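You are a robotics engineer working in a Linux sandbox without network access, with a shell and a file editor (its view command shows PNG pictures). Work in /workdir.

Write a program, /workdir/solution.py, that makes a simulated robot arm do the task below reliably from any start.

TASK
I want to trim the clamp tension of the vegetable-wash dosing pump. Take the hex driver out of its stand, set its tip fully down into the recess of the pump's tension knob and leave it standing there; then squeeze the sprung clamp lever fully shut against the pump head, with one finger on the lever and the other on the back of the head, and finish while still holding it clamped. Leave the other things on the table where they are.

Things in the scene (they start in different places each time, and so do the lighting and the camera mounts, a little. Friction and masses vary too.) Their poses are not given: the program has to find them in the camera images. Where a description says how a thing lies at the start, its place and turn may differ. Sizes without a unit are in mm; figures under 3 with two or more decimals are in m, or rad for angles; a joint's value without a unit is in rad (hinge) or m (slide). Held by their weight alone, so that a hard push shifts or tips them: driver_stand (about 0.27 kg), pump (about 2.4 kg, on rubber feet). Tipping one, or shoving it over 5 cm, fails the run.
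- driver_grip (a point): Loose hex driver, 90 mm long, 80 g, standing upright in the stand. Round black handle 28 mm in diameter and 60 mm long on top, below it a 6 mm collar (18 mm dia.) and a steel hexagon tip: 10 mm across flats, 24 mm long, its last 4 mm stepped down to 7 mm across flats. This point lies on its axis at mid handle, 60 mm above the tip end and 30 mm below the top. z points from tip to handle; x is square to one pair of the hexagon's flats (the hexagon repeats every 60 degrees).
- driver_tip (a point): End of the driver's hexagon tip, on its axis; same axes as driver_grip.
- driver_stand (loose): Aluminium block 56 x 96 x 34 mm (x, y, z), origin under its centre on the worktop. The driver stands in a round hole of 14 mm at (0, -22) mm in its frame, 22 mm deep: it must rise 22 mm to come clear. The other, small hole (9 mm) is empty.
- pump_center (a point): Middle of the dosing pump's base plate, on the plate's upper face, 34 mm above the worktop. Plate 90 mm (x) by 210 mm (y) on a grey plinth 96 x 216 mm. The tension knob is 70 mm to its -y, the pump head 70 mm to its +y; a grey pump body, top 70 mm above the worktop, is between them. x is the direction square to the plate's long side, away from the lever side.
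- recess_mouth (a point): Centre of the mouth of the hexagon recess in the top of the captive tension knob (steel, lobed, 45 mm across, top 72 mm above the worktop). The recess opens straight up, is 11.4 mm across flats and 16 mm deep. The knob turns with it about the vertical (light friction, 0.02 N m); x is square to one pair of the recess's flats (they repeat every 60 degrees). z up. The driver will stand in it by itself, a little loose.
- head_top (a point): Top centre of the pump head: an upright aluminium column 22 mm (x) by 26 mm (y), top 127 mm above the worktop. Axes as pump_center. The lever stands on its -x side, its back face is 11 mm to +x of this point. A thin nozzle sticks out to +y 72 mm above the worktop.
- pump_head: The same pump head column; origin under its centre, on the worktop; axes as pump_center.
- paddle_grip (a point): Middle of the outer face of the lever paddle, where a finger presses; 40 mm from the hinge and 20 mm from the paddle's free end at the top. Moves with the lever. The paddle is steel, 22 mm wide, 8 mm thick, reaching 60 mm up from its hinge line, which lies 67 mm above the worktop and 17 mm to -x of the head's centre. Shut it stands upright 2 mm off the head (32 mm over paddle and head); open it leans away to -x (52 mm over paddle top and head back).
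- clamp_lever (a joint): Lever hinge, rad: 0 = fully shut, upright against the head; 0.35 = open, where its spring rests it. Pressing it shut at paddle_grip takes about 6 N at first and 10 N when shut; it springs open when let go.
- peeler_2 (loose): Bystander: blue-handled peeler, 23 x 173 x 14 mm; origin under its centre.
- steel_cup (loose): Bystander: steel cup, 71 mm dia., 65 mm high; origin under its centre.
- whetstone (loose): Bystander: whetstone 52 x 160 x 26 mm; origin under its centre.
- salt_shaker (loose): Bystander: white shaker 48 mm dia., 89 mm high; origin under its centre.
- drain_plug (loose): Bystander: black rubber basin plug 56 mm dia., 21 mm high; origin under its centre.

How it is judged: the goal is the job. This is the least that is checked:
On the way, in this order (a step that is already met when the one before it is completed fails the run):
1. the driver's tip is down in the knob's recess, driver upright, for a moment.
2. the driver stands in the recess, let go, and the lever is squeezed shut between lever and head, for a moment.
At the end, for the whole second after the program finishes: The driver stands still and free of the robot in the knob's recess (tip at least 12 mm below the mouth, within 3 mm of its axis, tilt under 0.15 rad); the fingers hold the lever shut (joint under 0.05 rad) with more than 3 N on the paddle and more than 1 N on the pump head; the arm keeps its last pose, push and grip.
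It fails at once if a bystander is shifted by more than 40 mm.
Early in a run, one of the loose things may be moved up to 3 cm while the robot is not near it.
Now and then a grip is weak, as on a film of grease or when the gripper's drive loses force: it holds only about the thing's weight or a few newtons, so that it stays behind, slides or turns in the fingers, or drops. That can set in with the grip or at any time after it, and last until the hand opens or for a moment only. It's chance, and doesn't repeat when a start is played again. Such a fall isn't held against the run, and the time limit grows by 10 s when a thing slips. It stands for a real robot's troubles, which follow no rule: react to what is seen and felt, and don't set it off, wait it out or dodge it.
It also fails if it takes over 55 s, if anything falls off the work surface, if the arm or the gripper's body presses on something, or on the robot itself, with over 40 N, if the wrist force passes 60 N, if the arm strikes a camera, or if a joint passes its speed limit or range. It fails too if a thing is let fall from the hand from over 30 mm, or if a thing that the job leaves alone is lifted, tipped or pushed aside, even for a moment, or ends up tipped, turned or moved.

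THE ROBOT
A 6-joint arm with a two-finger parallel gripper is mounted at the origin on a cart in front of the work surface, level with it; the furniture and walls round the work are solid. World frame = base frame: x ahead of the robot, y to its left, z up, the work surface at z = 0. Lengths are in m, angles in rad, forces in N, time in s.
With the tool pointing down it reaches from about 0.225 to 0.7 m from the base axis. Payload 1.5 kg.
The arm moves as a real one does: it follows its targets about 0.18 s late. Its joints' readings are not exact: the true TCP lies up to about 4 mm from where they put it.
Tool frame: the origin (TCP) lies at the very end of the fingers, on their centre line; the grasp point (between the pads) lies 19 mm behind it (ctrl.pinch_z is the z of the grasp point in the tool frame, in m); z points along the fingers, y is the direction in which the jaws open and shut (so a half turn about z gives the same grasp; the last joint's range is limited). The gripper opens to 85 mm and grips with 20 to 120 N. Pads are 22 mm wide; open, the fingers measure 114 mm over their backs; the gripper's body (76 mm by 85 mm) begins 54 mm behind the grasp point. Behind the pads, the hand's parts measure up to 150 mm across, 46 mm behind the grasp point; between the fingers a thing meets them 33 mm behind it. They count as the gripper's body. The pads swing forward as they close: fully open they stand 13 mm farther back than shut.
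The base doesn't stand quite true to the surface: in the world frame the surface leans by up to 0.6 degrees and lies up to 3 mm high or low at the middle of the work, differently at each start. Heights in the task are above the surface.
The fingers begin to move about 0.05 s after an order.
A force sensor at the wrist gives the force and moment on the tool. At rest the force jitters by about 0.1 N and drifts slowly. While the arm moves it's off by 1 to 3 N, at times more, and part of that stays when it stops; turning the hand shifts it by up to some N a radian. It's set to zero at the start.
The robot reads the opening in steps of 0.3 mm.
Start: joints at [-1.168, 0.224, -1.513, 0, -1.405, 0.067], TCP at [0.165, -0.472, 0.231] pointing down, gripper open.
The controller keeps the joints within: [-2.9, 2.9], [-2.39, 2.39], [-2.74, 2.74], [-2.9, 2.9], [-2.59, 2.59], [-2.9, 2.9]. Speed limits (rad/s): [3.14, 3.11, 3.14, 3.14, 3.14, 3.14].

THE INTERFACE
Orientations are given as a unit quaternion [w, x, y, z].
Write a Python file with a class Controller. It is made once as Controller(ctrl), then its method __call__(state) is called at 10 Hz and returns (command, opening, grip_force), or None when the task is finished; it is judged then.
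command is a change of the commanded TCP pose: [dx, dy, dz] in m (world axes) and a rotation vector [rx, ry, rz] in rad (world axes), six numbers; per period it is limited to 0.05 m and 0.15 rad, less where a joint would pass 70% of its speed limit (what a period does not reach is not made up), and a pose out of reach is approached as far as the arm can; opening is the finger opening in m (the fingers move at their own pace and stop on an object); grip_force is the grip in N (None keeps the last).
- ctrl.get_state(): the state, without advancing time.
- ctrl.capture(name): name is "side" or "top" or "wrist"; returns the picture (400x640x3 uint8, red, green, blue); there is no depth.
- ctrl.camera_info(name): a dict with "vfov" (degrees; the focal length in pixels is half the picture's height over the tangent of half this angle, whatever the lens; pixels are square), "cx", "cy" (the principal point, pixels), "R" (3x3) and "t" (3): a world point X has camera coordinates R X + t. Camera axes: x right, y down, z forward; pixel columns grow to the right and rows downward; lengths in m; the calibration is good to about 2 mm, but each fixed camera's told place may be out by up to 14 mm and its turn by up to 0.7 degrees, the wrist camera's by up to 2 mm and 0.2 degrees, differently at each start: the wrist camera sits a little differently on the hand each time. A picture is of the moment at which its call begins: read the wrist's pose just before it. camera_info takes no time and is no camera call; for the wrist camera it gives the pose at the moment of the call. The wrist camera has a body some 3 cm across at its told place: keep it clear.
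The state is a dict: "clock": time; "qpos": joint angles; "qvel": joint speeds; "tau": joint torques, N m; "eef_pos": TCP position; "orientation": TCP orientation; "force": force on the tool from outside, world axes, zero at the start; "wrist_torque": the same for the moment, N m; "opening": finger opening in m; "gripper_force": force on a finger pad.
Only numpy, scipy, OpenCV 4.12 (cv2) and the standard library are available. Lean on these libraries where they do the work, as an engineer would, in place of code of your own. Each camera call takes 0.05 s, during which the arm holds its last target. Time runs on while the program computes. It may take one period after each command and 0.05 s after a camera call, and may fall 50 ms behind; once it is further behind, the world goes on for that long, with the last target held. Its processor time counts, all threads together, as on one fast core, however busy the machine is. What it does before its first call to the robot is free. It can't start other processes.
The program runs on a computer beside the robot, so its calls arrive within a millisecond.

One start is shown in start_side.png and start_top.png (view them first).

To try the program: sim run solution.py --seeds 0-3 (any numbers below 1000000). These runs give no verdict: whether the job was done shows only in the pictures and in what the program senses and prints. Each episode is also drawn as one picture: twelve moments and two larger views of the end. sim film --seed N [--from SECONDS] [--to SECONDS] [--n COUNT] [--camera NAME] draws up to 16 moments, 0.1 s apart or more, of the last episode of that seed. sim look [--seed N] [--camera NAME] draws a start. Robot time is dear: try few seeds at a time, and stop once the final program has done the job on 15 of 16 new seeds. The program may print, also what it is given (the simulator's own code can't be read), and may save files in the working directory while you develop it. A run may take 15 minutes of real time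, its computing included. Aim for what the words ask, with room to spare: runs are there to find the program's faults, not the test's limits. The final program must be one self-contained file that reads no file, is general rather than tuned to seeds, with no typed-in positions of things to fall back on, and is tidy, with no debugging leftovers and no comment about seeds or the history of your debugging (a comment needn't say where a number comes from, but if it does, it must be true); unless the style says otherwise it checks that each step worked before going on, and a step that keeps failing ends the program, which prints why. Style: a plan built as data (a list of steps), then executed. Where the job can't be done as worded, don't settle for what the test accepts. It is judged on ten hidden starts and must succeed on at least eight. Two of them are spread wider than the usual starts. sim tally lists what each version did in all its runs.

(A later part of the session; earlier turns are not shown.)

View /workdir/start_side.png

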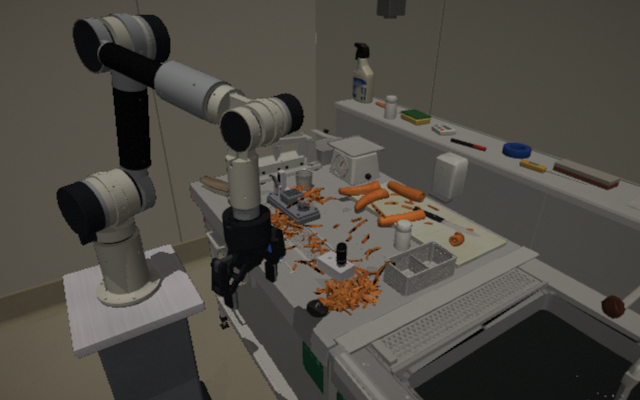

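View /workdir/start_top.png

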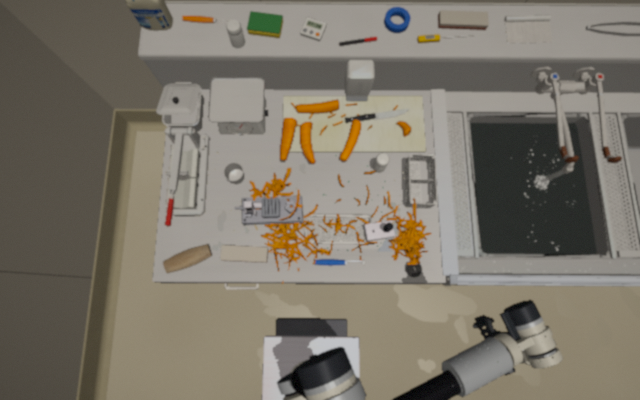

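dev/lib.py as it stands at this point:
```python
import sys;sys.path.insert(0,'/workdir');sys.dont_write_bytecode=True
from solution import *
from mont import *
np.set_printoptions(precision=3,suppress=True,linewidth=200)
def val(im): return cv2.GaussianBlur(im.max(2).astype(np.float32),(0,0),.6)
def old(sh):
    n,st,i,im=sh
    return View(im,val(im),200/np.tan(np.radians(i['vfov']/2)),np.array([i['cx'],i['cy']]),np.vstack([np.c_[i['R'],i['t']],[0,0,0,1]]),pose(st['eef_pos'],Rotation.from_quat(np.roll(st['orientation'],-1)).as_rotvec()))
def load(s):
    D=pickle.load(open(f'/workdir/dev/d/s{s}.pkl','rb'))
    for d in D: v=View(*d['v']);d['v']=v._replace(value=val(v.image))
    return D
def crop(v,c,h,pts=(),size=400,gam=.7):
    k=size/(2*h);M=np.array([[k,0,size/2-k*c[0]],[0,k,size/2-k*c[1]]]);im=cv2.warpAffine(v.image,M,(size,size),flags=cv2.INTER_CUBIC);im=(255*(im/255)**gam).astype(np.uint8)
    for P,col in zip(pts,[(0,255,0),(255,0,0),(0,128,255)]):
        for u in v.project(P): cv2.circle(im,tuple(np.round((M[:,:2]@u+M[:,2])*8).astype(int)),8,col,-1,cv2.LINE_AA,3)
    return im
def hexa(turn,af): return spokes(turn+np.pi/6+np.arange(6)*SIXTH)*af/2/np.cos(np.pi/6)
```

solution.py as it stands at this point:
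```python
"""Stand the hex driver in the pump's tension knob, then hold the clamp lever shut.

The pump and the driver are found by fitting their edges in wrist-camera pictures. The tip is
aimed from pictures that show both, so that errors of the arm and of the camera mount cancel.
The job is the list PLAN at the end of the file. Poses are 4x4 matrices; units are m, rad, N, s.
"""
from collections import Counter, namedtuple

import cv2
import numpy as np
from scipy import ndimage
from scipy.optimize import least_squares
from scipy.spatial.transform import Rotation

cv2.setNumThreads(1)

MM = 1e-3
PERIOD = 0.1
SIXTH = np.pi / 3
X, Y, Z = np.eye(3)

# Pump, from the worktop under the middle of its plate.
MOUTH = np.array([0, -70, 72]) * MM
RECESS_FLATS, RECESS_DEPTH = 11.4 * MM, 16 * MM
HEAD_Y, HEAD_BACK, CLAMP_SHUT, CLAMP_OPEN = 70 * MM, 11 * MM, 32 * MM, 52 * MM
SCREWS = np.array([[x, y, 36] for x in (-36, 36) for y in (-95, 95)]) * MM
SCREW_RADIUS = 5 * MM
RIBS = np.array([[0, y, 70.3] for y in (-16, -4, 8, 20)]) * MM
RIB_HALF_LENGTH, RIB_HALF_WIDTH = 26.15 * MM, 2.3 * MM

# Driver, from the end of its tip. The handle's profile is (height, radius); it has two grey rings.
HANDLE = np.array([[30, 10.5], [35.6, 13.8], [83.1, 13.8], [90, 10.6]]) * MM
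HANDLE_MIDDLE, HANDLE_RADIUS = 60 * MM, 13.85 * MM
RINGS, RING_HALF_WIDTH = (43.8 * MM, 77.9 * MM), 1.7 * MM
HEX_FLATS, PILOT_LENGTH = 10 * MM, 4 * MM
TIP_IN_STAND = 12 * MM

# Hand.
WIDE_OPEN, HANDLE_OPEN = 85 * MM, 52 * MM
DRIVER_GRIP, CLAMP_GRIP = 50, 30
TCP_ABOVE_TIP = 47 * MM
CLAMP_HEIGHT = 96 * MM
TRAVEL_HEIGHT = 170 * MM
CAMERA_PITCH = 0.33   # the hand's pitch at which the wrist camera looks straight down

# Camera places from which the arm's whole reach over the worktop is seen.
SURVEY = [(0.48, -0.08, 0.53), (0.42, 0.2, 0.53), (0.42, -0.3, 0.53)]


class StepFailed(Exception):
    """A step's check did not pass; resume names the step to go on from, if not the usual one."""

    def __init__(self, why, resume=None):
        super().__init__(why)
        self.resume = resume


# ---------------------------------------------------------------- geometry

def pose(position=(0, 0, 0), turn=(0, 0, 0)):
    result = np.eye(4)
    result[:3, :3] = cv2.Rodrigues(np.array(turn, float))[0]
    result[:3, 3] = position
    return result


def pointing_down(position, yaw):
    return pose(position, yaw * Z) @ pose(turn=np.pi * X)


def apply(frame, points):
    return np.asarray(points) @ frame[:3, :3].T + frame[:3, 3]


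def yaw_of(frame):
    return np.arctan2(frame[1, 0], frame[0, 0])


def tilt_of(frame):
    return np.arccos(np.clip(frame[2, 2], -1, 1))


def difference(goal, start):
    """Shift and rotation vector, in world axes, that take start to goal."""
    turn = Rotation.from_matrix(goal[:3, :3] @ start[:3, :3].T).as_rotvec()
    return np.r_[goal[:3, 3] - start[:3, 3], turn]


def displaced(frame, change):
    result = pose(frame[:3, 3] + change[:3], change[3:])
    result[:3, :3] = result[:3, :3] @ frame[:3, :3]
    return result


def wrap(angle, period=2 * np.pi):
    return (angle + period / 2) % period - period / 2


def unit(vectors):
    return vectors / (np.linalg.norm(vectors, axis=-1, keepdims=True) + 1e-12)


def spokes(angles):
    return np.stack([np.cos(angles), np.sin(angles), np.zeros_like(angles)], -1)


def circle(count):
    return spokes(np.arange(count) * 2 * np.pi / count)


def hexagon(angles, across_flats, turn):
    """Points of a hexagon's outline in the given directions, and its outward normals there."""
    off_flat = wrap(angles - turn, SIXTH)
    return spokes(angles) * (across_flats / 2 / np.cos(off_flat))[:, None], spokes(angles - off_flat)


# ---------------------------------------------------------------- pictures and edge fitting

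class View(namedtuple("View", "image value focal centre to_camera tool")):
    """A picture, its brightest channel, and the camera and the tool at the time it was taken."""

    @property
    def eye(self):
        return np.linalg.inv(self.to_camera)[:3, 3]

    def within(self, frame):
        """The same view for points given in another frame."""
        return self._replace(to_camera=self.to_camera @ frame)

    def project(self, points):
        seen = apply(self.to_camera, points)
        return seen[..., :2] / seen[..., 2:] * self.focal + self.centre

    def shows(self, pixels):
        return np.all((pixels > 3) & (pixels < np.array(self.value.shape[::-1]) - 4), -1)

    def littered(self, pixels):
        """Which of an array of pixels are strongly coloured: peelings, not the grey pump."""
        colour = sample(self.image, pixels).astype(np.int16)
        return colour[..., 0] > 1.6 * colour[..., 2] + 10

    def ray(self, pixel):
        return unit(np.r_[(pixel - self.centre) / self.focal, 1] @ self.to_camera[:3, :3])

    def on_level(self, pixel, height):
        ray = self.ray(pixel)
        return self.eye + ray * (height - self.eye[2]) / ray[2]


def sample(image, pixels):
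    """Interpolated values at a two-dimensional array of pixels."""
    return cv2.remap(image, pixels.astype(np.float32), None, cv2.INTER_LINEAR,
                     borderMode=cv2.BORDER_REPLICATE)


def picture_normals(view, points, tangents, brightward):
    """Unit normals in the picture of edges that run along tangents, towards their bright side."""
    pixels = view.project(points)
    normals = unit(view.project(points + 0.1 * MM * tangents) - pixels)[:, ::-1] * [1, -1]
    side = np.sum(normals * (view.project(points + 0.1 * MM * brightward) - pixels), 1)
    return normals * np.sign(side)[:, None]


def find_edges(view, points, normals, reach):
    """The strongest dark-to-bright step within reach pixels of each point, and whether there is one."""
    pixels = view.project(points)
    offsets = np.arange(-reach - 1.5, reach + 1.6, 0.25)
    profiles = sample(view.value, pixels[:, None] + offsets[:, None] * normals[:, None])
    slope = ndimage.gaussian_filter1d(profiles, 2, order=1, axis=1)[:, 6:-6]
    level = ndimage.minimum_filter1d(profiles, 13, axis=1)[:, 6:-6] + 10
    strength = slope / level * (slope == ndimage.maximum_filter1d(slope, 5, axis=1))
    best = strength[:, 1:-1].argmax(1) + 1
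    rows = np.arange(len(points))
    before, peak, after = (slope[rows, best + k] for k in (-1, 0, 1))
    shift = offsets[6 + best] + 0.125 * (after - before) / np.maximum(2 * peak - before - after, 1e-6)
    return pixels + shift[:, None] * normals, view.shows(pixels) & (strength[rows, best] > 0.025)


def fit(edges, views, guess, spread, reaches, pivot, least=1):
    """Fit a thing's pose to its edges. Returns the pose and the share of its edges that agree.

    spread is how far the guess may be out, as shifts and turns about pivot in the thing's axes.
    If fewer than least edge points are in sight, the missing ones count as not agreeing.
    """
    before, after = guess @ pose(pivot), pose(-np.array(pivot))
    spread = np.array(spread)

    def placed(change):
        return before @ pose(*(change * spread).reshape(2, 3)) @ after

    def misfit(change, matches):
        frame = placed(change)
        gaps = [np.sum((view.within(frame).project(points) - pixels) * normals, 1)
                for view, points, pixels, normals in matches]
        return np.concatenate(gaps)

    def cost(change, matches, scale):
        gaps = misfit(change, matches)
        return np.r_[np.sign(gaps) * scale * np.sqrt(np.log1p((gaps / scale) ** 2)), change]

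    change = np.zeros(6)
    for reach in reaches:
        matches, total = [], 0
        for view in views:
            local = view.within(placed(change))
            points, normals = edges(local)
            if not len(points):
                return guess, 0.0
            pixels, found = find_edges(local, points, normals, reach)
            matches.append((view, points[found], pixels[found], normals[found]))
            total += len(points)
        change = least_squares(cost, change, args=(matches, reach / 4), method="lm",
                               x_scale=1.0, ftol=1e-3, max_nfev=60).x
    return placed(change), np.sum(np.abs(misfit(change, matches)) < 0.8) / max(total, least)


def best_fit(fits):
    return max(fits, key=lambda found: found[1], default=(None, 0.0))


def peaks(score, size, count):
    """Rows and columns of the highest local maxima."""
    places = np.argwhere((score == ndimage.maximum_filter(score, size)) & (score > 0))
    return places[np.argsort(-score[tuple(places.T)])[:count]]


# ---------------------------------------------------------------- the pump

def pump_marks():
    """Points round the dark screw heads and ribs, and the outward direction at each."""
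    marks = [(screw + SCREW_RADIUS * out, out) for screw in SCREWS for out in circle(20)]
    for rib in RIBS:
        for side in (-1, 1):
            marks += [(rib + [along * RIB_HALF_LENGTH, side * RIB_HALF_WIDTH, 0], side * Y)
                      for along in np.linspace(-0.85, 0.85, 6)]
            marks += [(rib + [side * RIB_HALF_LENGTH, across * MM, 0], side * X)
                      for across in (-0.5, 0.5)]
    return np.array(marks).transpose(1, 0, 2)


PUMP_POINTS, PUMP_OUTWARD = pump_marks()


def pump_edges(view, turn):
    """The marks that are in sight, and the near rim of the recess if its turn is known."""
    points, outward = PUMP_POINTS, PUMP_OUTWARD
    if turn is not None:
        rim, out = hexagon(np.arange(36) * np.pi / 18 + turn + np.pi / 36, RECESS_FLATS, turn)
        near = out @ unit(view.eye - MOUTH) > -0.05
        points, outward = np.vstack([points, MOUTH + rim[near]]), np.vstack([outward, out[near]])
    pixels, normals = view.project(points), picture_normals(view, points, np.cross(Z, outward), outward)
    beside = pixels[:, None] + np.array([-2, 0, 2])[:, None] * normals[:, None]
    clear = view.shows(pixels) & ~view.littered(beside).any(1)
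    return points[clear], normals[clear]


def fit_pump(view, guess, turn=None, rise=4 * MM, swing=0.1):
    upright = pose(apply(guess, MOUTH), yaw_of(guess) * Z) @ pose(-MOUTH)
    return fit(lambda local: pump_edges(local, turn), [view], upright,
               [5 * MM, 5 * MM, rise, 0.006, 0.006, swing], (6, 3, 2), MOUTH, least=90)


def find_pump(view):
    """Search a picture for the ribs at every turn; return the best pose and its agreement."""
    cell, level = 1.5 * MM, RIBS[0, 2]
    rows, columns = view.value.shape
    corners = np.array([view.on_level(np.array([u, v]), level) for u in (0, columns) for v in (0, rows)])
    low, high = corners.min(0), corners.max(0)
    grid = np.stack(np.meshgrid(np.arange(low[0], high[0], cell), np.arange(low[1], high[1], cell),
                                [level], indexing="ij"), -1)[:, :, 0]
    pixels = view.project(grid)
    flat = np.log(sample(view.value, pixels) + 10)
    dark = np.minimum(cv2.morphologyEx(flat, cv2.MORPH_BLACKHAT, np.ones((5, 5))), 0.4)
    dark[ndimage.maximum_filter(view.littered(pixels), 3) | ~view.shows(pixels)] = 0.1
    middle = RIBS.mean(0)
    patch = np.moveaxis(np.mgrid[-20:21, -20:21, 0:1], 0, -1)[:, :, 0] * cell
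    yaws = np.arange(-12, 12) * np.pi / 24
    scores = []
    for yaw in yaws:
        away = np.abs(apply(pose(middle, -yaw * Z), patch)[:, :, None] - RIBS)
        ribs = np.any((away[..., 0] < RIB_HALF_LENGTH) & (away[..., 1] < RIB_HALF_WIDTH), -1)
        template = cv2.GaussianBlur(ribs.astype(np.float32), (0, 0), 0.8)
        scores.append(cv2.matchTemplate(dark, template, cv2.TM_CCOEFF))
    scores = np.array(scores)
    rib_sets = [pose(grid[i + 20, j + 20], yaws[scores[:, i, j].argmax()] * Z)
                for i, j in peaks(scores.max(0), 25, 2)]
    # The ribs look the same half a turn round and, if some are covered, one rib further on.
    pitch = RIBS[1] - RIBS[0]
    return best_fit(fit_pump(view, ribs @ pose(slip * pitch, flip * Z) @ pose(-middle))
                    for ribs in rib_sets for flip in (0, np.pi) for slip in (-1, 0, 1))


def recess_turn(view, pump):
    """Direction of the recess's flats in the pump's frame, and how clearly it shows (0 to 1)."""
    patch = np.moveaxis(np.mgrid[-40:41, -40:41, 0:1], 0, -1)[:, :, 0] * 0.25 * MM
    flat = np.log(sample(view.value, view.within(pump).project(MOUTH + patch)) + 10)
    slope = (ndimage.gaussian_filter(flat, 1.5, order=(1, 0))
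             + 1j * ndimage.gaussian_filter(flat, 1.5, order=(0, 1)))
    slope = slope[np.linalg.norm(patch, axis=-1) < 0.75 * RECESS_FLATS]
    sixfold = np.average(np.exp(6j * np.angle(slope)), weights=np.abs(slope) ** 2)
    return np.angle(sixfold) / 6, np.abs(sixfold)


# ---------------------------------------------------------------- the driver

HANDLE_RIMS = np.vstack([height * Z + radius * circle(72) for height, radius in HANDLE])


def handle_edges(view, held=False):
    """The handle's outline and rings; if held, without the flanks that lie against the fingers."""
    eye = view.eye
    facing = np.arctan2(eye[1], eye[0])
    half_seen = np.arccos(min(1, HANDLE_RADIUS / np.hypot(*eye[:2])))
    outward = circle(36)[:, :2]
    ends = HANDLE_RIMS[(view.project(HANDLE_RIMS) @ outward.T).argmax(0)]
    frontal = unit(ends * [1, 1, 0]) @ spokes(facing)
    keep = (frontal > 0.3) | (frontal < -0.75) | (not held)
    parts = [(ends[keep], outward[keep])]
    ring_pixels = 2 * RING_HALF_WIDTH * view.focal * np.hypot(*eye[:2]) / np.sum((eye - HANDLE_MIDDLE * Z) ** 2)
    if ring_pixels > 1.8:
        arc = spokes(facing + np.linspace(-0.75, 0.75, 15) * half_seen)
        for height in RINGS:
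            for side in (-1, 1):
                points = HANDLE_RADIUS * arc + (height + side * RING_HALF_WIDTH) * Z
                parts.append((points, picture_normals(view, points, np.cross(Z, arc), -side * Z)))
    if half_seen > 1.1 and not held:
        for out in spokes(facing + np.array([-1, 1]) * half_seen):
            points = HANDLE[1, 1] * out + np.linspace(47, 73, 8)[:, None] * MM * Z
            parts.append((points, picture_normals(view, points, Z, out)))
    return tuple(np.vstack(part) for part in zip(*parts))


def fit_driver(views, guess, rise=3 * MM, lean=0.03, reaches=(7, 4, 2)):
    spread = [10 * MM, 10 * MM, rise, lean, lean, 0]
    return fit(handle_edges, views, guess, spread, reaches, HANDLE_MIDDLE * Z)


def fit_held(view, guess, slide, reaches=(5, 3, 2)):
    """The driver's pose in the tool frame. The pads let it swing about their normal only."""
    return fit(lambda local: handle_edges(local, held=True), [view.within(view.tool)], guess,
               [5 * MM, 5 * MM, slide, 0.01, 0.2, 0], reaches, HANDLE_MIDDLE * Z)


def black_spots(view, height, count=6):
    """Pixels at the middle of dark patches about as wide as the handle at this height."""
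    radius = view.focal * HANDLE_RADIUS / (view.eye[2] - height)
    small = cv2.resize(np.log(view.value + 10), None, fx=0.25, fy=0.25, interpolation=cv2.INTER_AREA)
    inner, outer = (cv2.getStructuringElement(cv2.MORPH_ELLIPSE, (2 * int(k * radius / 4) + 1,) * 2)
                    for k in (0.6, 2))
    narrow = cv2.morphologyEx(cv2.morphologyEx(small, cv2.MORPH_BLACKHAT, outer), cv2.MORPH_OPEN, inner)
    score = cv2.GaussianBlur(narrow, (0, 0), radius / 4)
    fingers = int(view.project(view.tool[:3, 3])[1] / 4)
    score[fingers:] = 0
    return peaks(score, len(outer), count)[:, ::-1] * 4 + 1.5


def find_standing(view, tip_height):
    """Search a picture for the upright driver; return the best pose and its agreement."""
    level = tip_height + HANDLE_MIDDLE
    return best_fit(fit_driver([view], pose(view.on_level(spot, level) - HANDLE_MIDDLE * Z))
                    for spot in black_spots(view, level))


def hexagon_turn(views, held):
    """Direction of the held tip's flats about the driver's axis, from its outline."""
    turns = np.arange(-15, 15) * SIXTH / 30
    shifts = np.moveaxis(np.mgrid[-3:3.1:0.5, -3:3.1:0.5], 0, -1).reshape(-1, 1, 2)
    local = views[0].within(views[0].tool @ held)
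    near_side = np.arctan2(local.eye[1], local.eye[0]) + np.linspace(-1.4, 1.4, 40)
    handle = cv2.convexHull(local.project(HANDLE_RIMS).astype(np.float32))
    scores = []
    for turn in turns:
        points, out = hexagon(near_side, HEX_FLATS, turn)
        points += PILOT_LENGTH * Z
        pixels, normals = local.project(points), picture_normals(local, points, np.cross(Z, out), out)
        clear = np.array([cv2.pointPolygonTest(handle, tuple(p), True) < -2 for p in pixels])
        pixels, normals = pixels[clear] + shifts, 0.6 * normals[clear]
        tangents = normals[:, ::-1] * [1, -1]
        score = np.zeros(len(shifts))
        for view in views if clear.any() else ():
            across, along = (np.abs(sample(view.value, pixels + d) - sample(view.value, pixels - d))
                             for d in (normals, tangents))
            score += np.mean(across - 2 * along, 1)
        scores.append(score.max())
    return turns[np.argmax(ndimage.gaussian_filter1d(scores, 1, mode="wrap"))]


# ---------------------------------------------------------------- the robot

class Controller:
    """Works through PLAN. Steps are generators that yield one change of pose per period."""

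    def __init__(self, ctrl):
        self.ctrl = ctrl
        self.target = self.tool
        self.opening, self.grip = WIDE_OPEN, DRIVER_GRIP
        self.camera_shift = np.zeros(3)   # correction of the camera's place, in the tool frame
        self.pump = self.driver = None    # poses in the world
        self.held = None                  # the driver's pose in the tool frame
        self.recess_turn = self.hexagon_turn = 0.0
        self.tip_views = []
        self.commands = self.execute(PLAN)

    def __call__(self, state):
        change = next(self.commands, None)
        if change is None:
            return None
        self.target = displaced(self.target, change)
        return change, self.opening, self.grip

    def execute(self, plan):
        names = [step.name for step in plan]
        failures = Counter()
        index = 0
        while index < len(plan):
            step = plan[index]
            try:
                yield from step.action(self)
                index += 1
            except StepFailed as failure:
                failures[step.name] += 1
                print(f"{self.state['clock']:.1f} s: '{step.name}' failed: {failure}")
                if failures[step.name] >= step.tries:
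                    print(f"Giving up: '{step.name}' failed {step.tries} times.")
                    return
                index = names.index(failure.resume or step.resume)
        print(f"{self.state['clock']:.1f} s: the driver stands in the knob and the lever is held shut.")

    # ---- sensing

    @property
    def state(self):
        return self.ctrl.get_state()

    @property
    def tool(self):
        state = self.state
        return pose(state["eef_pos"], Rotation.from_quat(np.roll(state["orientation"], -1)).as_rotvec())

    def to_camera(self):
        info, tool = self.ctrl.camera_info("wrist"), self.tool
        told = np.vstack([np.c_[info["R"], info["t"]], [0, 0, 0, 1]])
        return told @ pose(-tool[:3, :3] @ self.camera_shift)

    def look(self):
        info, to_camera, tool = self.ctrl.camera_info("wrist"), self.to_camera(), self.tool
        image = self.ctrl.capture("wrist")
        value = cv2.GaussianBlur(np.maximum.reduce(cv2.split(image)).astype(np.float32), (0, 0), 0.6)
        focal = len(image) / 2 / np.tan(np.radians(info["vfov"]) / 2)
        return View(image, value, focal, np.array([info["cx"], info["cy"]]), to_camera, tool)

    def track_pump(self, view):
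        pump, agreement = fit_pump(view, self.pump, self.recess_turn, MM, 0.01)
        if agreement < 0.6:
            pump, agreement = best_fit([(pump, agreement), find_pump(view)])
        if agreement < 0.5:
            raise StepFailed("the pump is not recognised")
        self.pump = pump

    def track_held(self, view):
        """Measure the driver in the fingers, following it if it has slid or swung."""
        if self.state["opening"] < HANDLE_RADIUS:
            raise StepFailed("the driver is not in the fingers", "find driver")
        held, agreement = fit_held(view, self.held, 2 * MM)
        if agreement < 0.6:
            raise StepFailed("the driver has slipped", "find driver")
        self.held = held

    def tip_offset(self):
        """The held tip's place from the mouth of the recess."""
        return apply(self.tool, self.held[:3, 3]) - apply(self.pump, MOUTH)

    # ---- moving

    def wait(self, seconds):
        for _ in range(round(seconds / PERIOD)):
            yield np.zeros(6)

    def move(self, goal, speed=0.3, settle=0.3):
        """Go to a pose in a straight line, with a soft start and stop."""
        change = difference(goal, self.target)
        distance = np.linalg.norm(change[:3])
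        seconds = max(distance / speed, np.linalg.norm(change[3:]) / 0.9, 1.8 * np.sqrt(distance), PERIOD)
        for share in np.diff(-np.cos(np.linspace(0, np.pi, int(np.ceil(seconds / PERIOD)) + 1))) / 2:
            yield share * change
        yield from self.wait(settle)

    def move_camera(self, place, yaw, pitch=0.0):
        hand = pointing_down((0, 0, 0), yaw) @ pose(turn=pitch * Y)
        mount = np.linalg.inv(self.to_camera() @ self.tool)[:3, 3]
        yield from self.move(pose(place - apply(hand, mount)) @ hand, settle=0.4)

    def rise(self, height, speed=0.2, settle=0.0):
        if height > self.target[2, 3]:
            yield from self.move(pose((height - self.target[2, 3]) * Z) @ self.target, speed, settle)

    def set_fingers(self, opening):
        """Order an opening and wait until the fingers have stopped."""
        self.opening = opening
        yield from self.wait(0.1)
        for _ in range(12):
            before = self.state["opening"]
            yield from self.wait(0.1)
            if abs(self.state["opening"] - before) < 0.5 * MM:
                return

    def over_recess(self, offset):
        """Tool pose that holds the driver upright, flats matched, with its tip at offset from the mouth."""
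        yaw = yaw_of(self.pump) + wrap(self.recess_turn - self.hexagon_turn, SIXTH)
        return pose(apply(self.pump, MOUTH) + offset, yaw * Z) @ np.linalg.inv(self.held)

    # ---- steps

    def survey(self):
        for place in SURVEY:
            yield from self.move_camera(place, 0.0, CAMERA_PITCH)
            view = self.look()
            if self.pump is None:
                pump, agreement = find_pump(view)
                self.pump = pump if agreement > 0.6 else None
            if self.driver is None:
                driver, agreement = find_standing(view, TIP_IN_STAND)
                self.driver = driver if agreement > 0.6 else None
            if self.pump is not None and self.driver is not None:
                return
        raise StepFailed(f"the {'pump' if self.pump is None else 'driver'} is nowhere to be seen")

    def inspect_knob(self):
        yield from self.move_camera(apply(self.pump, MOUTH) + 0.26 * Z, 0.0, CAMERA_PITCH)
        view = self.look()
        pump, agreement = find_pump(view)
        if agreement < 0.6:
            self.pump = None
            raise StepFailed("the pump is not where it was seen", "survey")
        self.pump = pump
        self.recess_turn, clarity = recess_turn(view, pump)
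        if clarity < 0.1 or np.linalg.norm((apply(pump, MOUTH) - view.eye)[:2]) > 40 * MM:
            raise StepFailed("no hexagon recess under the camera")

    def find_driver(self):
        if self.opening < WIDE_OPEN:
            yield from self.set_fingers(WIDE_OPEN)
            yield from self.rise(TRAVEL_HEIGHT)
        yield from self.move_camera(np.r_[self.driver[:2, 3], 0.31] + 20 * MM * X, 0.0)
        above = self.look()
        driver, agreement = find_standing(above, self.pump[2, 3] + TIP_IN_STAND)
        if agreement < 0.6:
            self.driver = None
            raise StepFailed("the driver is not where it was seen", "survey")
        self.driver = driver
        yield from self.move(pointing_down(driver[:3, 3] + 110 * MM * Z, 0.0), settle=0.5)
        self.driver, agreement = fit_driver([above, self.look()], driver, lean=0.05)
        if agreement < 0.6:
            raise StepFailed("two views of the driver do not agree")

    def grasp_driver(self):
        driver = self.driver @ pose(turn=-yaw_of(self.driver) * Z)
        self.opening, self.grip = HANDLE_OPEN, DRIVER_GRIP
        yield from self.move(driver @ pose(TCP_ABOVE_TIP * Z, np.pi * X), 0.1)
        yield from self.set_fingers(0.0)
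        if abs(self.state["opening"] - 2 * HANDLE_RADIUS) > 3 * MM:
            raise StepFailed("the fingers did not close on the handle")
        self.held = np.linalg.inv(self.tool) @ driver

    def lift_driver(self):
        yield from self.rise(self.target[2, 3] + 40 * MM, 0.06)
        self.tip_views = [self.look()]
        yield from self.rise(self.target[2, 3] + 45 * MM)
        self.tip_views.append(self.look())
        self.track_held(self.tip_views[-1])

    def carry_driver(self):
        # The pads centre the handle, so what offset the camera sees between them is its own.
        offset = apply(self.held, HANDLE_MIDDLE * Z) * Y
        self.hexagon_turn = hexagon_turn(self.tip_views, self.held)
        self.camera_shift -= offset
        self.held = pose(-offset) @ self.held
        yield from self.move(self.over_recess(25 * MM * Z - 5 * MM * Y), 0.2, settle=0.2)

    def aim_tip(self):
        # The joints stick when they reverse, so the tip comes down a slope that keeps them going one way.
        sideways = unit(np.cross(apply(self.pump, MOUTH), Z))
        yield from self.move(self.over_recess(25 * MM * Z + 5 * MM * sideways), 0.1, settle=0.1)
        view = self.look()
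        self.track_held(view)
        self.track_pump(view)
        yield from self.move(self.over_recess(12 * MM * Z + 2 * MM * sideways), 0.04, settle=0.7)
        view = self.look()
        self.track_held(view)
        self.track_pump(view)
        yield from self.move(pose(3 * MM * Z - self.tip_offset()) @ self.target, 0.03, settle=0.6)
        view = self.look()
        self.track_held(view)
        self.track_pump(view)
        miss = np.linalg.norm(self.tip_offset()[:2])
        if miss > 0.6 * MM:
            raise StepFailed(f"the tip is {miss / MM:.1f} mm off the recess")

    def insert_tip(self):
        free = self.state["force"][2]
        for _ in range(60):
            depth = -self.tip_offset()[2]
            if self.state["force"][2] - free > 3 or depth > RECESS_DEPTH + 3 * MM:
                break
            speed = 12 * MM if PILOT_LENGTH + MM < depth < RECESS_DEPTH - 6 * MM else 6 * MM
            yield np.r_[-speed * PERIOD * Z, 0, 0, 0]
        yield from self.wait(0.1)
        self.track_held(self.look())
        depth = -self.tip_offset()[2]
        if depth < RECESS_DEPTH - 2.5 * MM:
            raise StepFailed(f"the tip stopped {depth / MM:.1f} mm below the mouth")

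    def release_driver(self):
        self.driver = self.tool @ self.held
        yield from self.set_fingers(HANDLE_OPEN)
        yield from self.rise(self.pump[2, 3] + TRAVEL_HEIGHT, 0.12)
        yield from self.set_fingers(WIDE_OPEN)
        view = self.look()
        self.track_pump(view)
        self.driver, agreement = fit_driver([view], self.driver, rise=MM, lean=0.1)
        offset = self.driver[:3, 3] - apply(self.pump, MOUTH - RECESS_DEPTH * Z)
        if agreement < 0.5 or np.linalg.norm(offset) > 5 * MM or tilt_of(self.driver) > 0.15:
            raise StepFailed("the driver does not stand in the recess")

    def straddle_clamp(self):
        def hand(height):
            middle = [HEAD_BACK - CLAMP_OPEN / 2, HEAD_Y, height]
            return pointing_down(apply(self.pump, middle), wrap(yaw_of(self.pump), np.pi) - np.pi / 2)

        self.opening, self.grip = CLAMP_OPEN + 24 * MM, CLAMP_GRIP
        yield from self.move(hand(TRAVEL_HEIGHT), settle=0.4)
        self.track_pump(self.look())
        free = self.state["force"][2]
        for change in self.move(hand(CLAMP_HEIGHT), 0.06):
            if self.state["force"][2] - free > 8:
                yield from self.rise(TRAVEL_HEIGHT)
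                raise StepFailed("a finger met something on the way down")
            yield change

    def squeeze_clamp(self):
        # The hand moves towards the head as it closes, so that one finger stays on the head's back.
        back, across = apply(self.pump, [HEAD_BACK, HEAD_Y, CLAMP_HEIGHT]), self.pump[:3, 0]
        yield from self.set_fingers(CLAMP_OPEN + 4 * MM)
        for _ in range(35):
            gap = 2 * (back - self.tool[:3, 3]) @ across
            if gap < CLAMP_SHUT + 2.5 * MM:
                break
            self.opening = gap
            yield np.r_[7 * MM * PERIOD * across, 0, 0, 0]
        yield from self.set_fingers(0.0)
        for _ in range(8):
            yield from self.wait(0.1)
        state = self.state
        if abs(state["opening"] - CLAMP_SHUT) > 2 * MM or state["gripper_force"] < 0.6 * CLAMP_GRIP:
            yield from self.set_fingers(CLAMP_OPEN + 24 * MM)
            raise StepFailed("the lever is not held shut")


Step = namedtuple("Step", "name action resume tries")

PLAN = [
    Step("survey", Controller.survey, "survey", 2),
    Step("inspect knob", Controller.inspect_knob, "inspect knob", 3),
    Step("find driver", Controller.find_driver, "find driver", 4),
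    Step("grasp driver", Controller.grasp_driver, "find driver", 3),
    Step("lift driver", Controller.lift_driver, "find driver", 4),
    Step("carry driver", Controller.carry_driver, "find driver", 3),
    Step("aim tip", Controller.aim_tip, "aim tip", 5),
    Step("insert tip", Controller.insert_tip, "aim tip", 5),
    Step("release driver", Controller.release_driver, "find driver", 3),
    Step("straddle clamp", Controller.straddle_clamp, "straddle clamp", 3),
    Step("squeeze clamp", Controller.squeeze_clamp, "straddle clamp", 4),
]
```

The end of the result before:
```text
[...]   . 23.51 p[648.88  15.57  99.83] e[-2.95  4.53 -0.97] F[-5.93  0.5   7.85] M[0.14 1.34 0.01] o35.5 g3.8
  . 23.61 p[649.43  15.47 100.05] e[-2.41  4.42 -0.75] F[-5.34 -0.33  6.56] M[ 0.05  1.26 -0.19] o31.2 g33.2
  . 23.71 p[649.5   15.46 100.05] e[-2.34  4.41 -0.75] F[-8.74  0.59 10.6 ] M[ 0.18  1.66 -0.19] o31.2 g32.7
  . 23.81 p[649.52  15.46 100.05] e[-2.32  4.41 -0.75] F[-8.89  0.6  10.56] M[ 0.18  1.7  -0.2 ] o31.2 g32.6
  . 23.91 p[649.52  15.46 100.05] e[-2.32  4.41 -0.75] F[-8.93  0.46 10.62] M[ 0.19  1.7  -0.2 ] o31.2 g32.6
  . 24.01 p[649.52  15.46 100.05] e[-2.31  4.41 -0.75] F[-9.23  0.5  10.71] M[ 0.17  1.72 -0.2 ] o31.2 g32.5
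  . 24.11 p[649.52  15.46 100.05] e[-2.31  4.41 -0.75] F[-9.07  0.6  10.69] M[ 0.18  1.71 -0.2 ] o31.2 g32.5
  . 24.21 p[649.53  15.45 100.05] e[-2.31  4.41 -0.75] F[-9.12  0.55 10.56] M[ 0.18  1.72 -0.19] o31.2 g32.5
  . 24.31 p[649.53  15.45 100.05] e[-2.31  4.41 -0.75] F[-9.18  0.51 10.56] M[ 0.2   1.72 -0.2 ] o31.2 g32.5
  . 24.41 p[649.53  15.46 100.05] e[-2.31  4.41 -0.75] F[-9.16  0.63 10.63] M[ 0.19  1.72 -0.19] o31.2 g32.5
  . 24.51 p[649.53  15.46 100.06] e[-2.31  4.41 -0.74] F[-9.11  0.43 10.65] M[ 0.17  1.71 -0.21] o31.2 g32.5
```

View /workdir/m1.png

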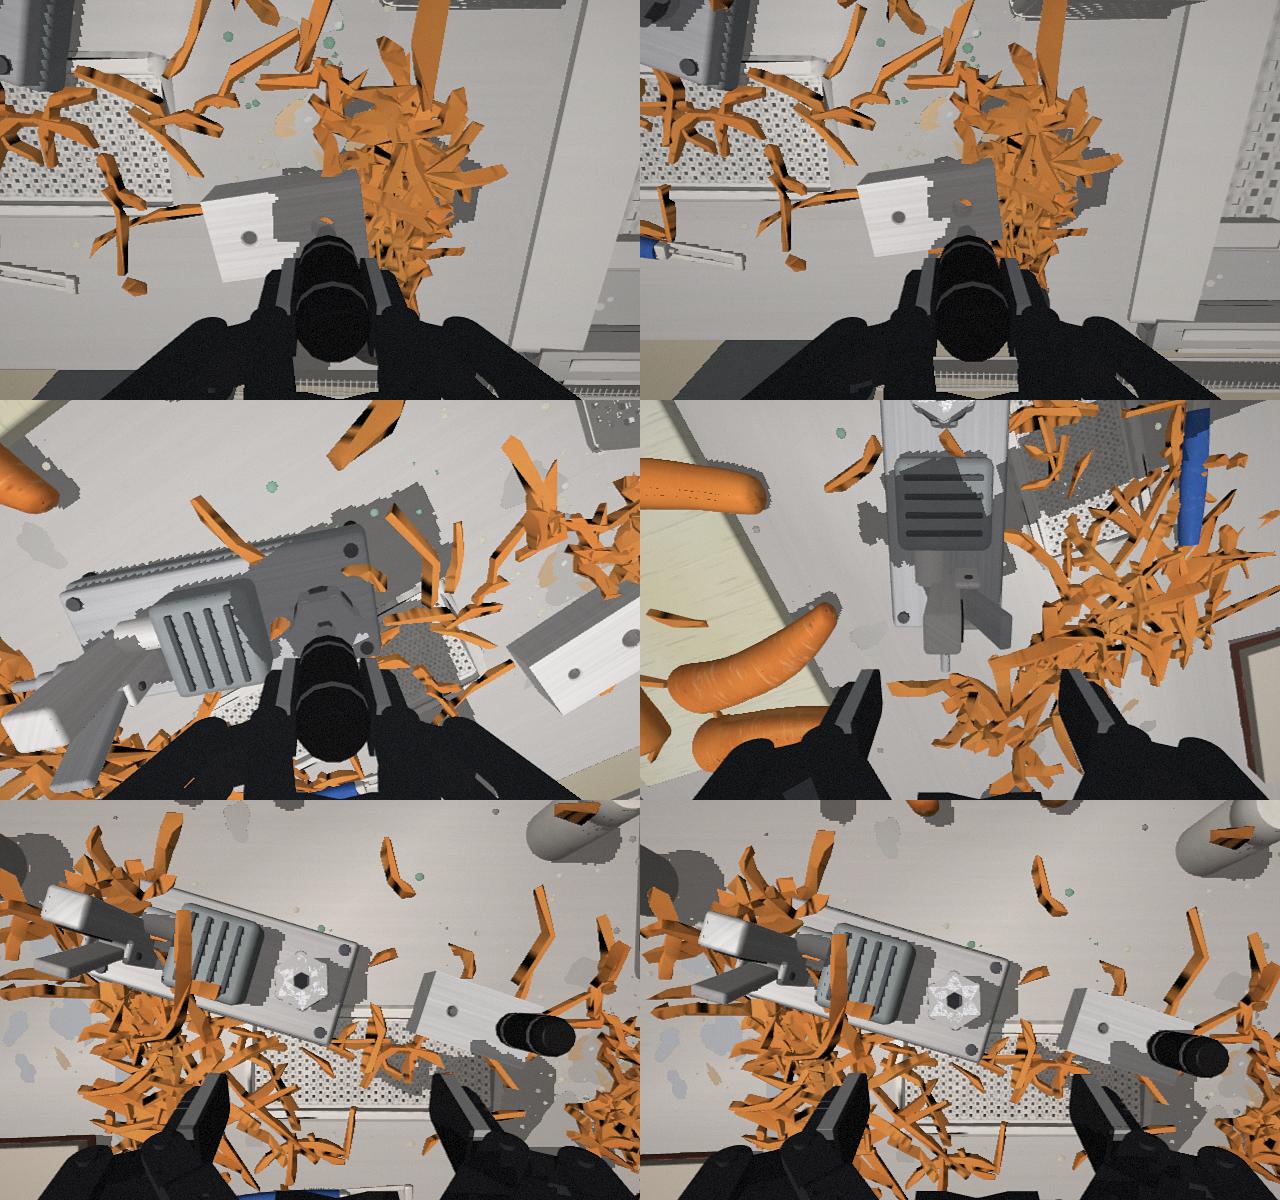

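```bash
cd /workdir; cat > dev/ed.py <<'E'
s=open('/workdir/solution.py').read()
def rep(a,b):
    global s
    assert a in s,a
    s=s.replace(a,b)
def between(a,b,new):
    global s
    i=s.index(a);j=s.index(b,i) if b else len(s);s=s[:i]+new+s[j:]
def save(): open('/workdir/solution.py','w').write(s)
E
cd dev; python3 - <<'E'
from ed import *
rep("[[30, 10.5], [35.6, 13.8], [83.1, 13.8], [90, 10.6]]","[[30.2, 10.55], [35.8, 13.9], [83.6, 13.9], [90.5, 10.7]]");rep("13.85 * MM","13.95 * MM");rep("(43.8 * MM, 77.9 * MM)","(44.05 * MM, 78.4 * MM)")
rep("def best_fit(",'''def align(edges, view, guesses, reach, count):
    """Slide each guess up to reach pixels over the picture; return those that meet its edges best."""
    logarithm = cv2.GaussianBlur(np.log(view.value + 10), (0, 0), 0.8)
    slopes = np.stack([cv2.Sobel(logarithm, cv2.CV_32F, *order) for order in ((1, 0), (0, 1))])
    slopes = np.pad(slopes / (np.hypot(*slopes) + 0.4), ((0, 0), (reach, reach), (reach, reach)))
    windows = np.lib.stride_tricks.sliding_window_view(slopes, (2 * reach + 1,) * 2, (1, 2))
    ranked = []
    for guess in guesses:
        local = view.within(guess)
        points, normals = edges(local)
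        pixels = local.project(points)
        shown = view.shows(pixels)
        if shown.any():
            columns, rows = np.round(pixels[shown]).astype(int).T
            score = np.einsum("knij,nk->ij", windows[:, rows, columns], normals[shown].astype(np.float32))
            _, top, _, place = cv2.minMaxLoc(score)
            depth = apply(local.to_camera, points)[:, 2].mean()
            shift = (np.array(place) - reach) * depth / view.focal @ view.to_camera[:2, :3]
            ranked.append((top / np.sqrt(len(points)), pose(shift) @ guess))
    return [frame for _, frame in sorted(ranked, key=lambda entry: -entry[0])[:count]]


def best_fit(''')
between("    # The ribs look the same","def recess_turn",'''    guesses = [ribs @ pose(turn=(flip + swing) * Z) @ pose(-middle)
               for ribs in rib_sets for flip in (0, np.pi) for swing in np.linspace(-0.12, 0.12, 9)]
    reach = int(20 * MM * view.focal / (view.eye[2] - level))
    return best_fit(fit_pump(view, guess) for guess in align(pump_edges, view, guesses, reach, 6))


''')
rep("def pump_edges(view, turn)","def pump_edges(view, turn=None)")
rep("np.ones((5, 5))","np.ones((7, 7))")
rep("(6, 3, 2), MOUTH","(4, 3, 2), MOUTH")
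between("    def lift_driver","    def aim_tip",'''    def lift_driver(self):
        self.tip_views = []
        yield from self.rise(self.target[2, 3] + 40 * MM, 0.06)
        self.track_held(self.look())
        yield from self.rise(self.target[2, 3] + 45 * MM)
        self.track_held(self.look())
        # The pads centre the handle, so what offset the camera sees between them is its own.
        offset = apply(self.held, HANDLE_MIDDLE * Z) * Y
        self.camera_shift -= offset
        self.held = pose(-offset) @ self.held

    def carry_driver(self):
        for count, change in enumerate(self.move(self.over_recess(25 * MM * Z - 5 * MM * Y), 0.2, 0.1)):
            yield change
            if count % 3 == 2:
                self.track_held(self.look())

''')
rep('''        self.held = held

''','''        self.held = held
        self.tip_views.append(view.within(view.tool @ held))

''')
rep("def hexagon_turn(views, held):","def hexagon_turn(views):")
rep('''about the driver's axis, from its outline."""''','''about the driver's axis, from views in the driver's frame."""''')
between("    local = views[0].within","\n\n# ---------------------------------------------------------------- the robot",'''    near_side = np.arctan2(*views[-1].eye[1::-1]) + np.linspace(-1.4, 1.4, 40)
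    handle = cv2.convexHull(views[-1].project(HANDLE_RIMS).astype(np.float32))
    rim = views[-1].project(spokes(near_side) * HEX_FLATS / 2 + PILOT_LENGTH * Z)
    near_side = near_side[[cv2.pointPolygonTest(handle, tuple(pixel), True) < -2 for pixel in rim]]
    scores = np.zeros((len(turns), len(shifts)))
    for view in views if len(near_side) else ():
        for turn, score in zip(turns, scores):
            points, out = hexagon(near_side, HEX_FLATS, turn)
            points += PILOT_LENGTH * Z
            pixels = view.project(points) + shifts
            normals = 0.6 * picture_normals(view, points, np.cross(Z, out), out)
            across, along = (np.abs(sample(view.value, pixels + step) - sample(view.value, pixels - step))
                             for step in (normals, normals[:, ::-1] * [1, -1]))
            score += np.mean(across - along, 1)
    return turns[np.argmax(ndimage.gaussian_filter1d(scores.max(1), 1, mode="wrap"))]
''')
rep('''        yaw = yaw_of(self.pump) + wrap(self.recess_turn - self.hexagon_turn, SIXTH)
''','''        yaw = yaw_of(self.target @ self.held)
        yaw += wrap(yaw_of(self.pump) + self.recess_turn - self.hexagon_turn - yaw, SIXTH)
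''')
rep('''        sideways = unit(''','''        self.hexagon_turn = hexagon_turn(self.tip_views[:10])
        self.track_pump(self.look())
        sideways = unit(''')
rep('''    def carry_driver(self):
''','''    def carry_driver(self):
        self.hexagon_turn = hexagon_turn(self.tip_views)
''')
rep("HEAD_BACK - CLAMP_OPEN / 2, HEAD_Y","HEAD_BACK - CLAMP_OPEN / 2 - 3 * MM, HEAD_Y")
between("        yield from self.set_fingers(CLAMP_OPEN + 4","        state = self.state\n        if abs",'''        free, bite = self.state["force"], 0.0
        for _ in range(45):
            self.opening = 2 * (back - self.tool[:3, 3]) @ across - bite
            if self.opening < CLAMP_SHUT + 2 * MM:
                break
            yield np.r_[7 * MM * PERIOD * across, 0, 0, 0]
            # Closing further than the hand has come loads the back finger and so unloads the pump.
            push = (free - self.state["force"]) @ across
            bite = np.clip(bite + 0.1 * MM * push, -6 * MM, 8 * MM)
        yield from self.set_fingers(0.0)
        yield from self.wait(0.8)
''')
save()
E
python3 -c "
from lib import *
import time
for s in (0,2):
  for i,d in enumerate(load(s)):
    t=time.time();p,a=find_pump(d['v']);t=time.time()-t;print(s,i,d['step'],p[:3,3]*1e3,round(yaw_of(p),3),round(a,2),round(t,2),np.round(recess_turn(d['v'],p),2))"
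```

```text
0 0 survey [627.188 -40.734   4.774] -0.34 0.85 0.17 [-0.07  0.15]
0 1 inspect knob [626.838 -40.591   5.348] -0.34 0.88 0.11 [0.02 0.53]
0 2 find driver [ 291.823 -436.322    8.493] 0.624 0.18 0.11 [-0.41  0.05]
0 3 find driver [ 413.865 -240.17     1.221] -0.527 0.22 0.11 [-0.52  0.98]
0 4 lift driver [ 541.703 -193.006    6.309] -0.465 0.19 0.13 [-0.47  0.55]
0 5 lift driver [ 547.379 -198.149   11.456] 2.621 0.17 0.11 [0.52 1.  ]
0 6 aim tip [629.892 -55.786   4.424] -0.34 0.81 0.11 [0.03 0.52]
0 7 aim tip [629.872 -55.841   4.49 ] -0.34 0.79 0.14 [0.01 0.66]
0 8 aim tip [629.854 -55.86    4.572] -0.34 0.79 0.15 [0.01 0.22]
0 9 insert tip [629.77  -55.86    4.705] -0.34 0.74 0.14 [-0.51  0.08]
0 10 release driver [629.983 -55.711   4.32 ] -0.34 0.8 0.13 [-0.19  0.09]
0 11 straddle clamp [630.343 -55.167   4.498] -0.341 0.79 0.11 [-0.01  1.  ]
2 0 survey [597.147  29.563   1.156] -0.29 0.97 0.13 [-0.22  0.28]
2 1 inspect knob [611.202  40.958   1.54 ] -0.289 0.83 0.09 [-0.2   0.58]
2 2 survey [612.035  39.572   1.691] -0.291 0.96 0.14 [-0.22  0.3 ]
2 3 inspect knob [611.148  41.141   1.051] -0.29 0.82 0.11 [-0.2   0.56]
2 4 survey [612.067  39.608   1.648] -0.29 0.97 0.14 [-0.19  0.41]
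2 5 inspect knob [611.156  41.15    0.942] -0.29 0.83 0.1 [-0.21  0.56]
```

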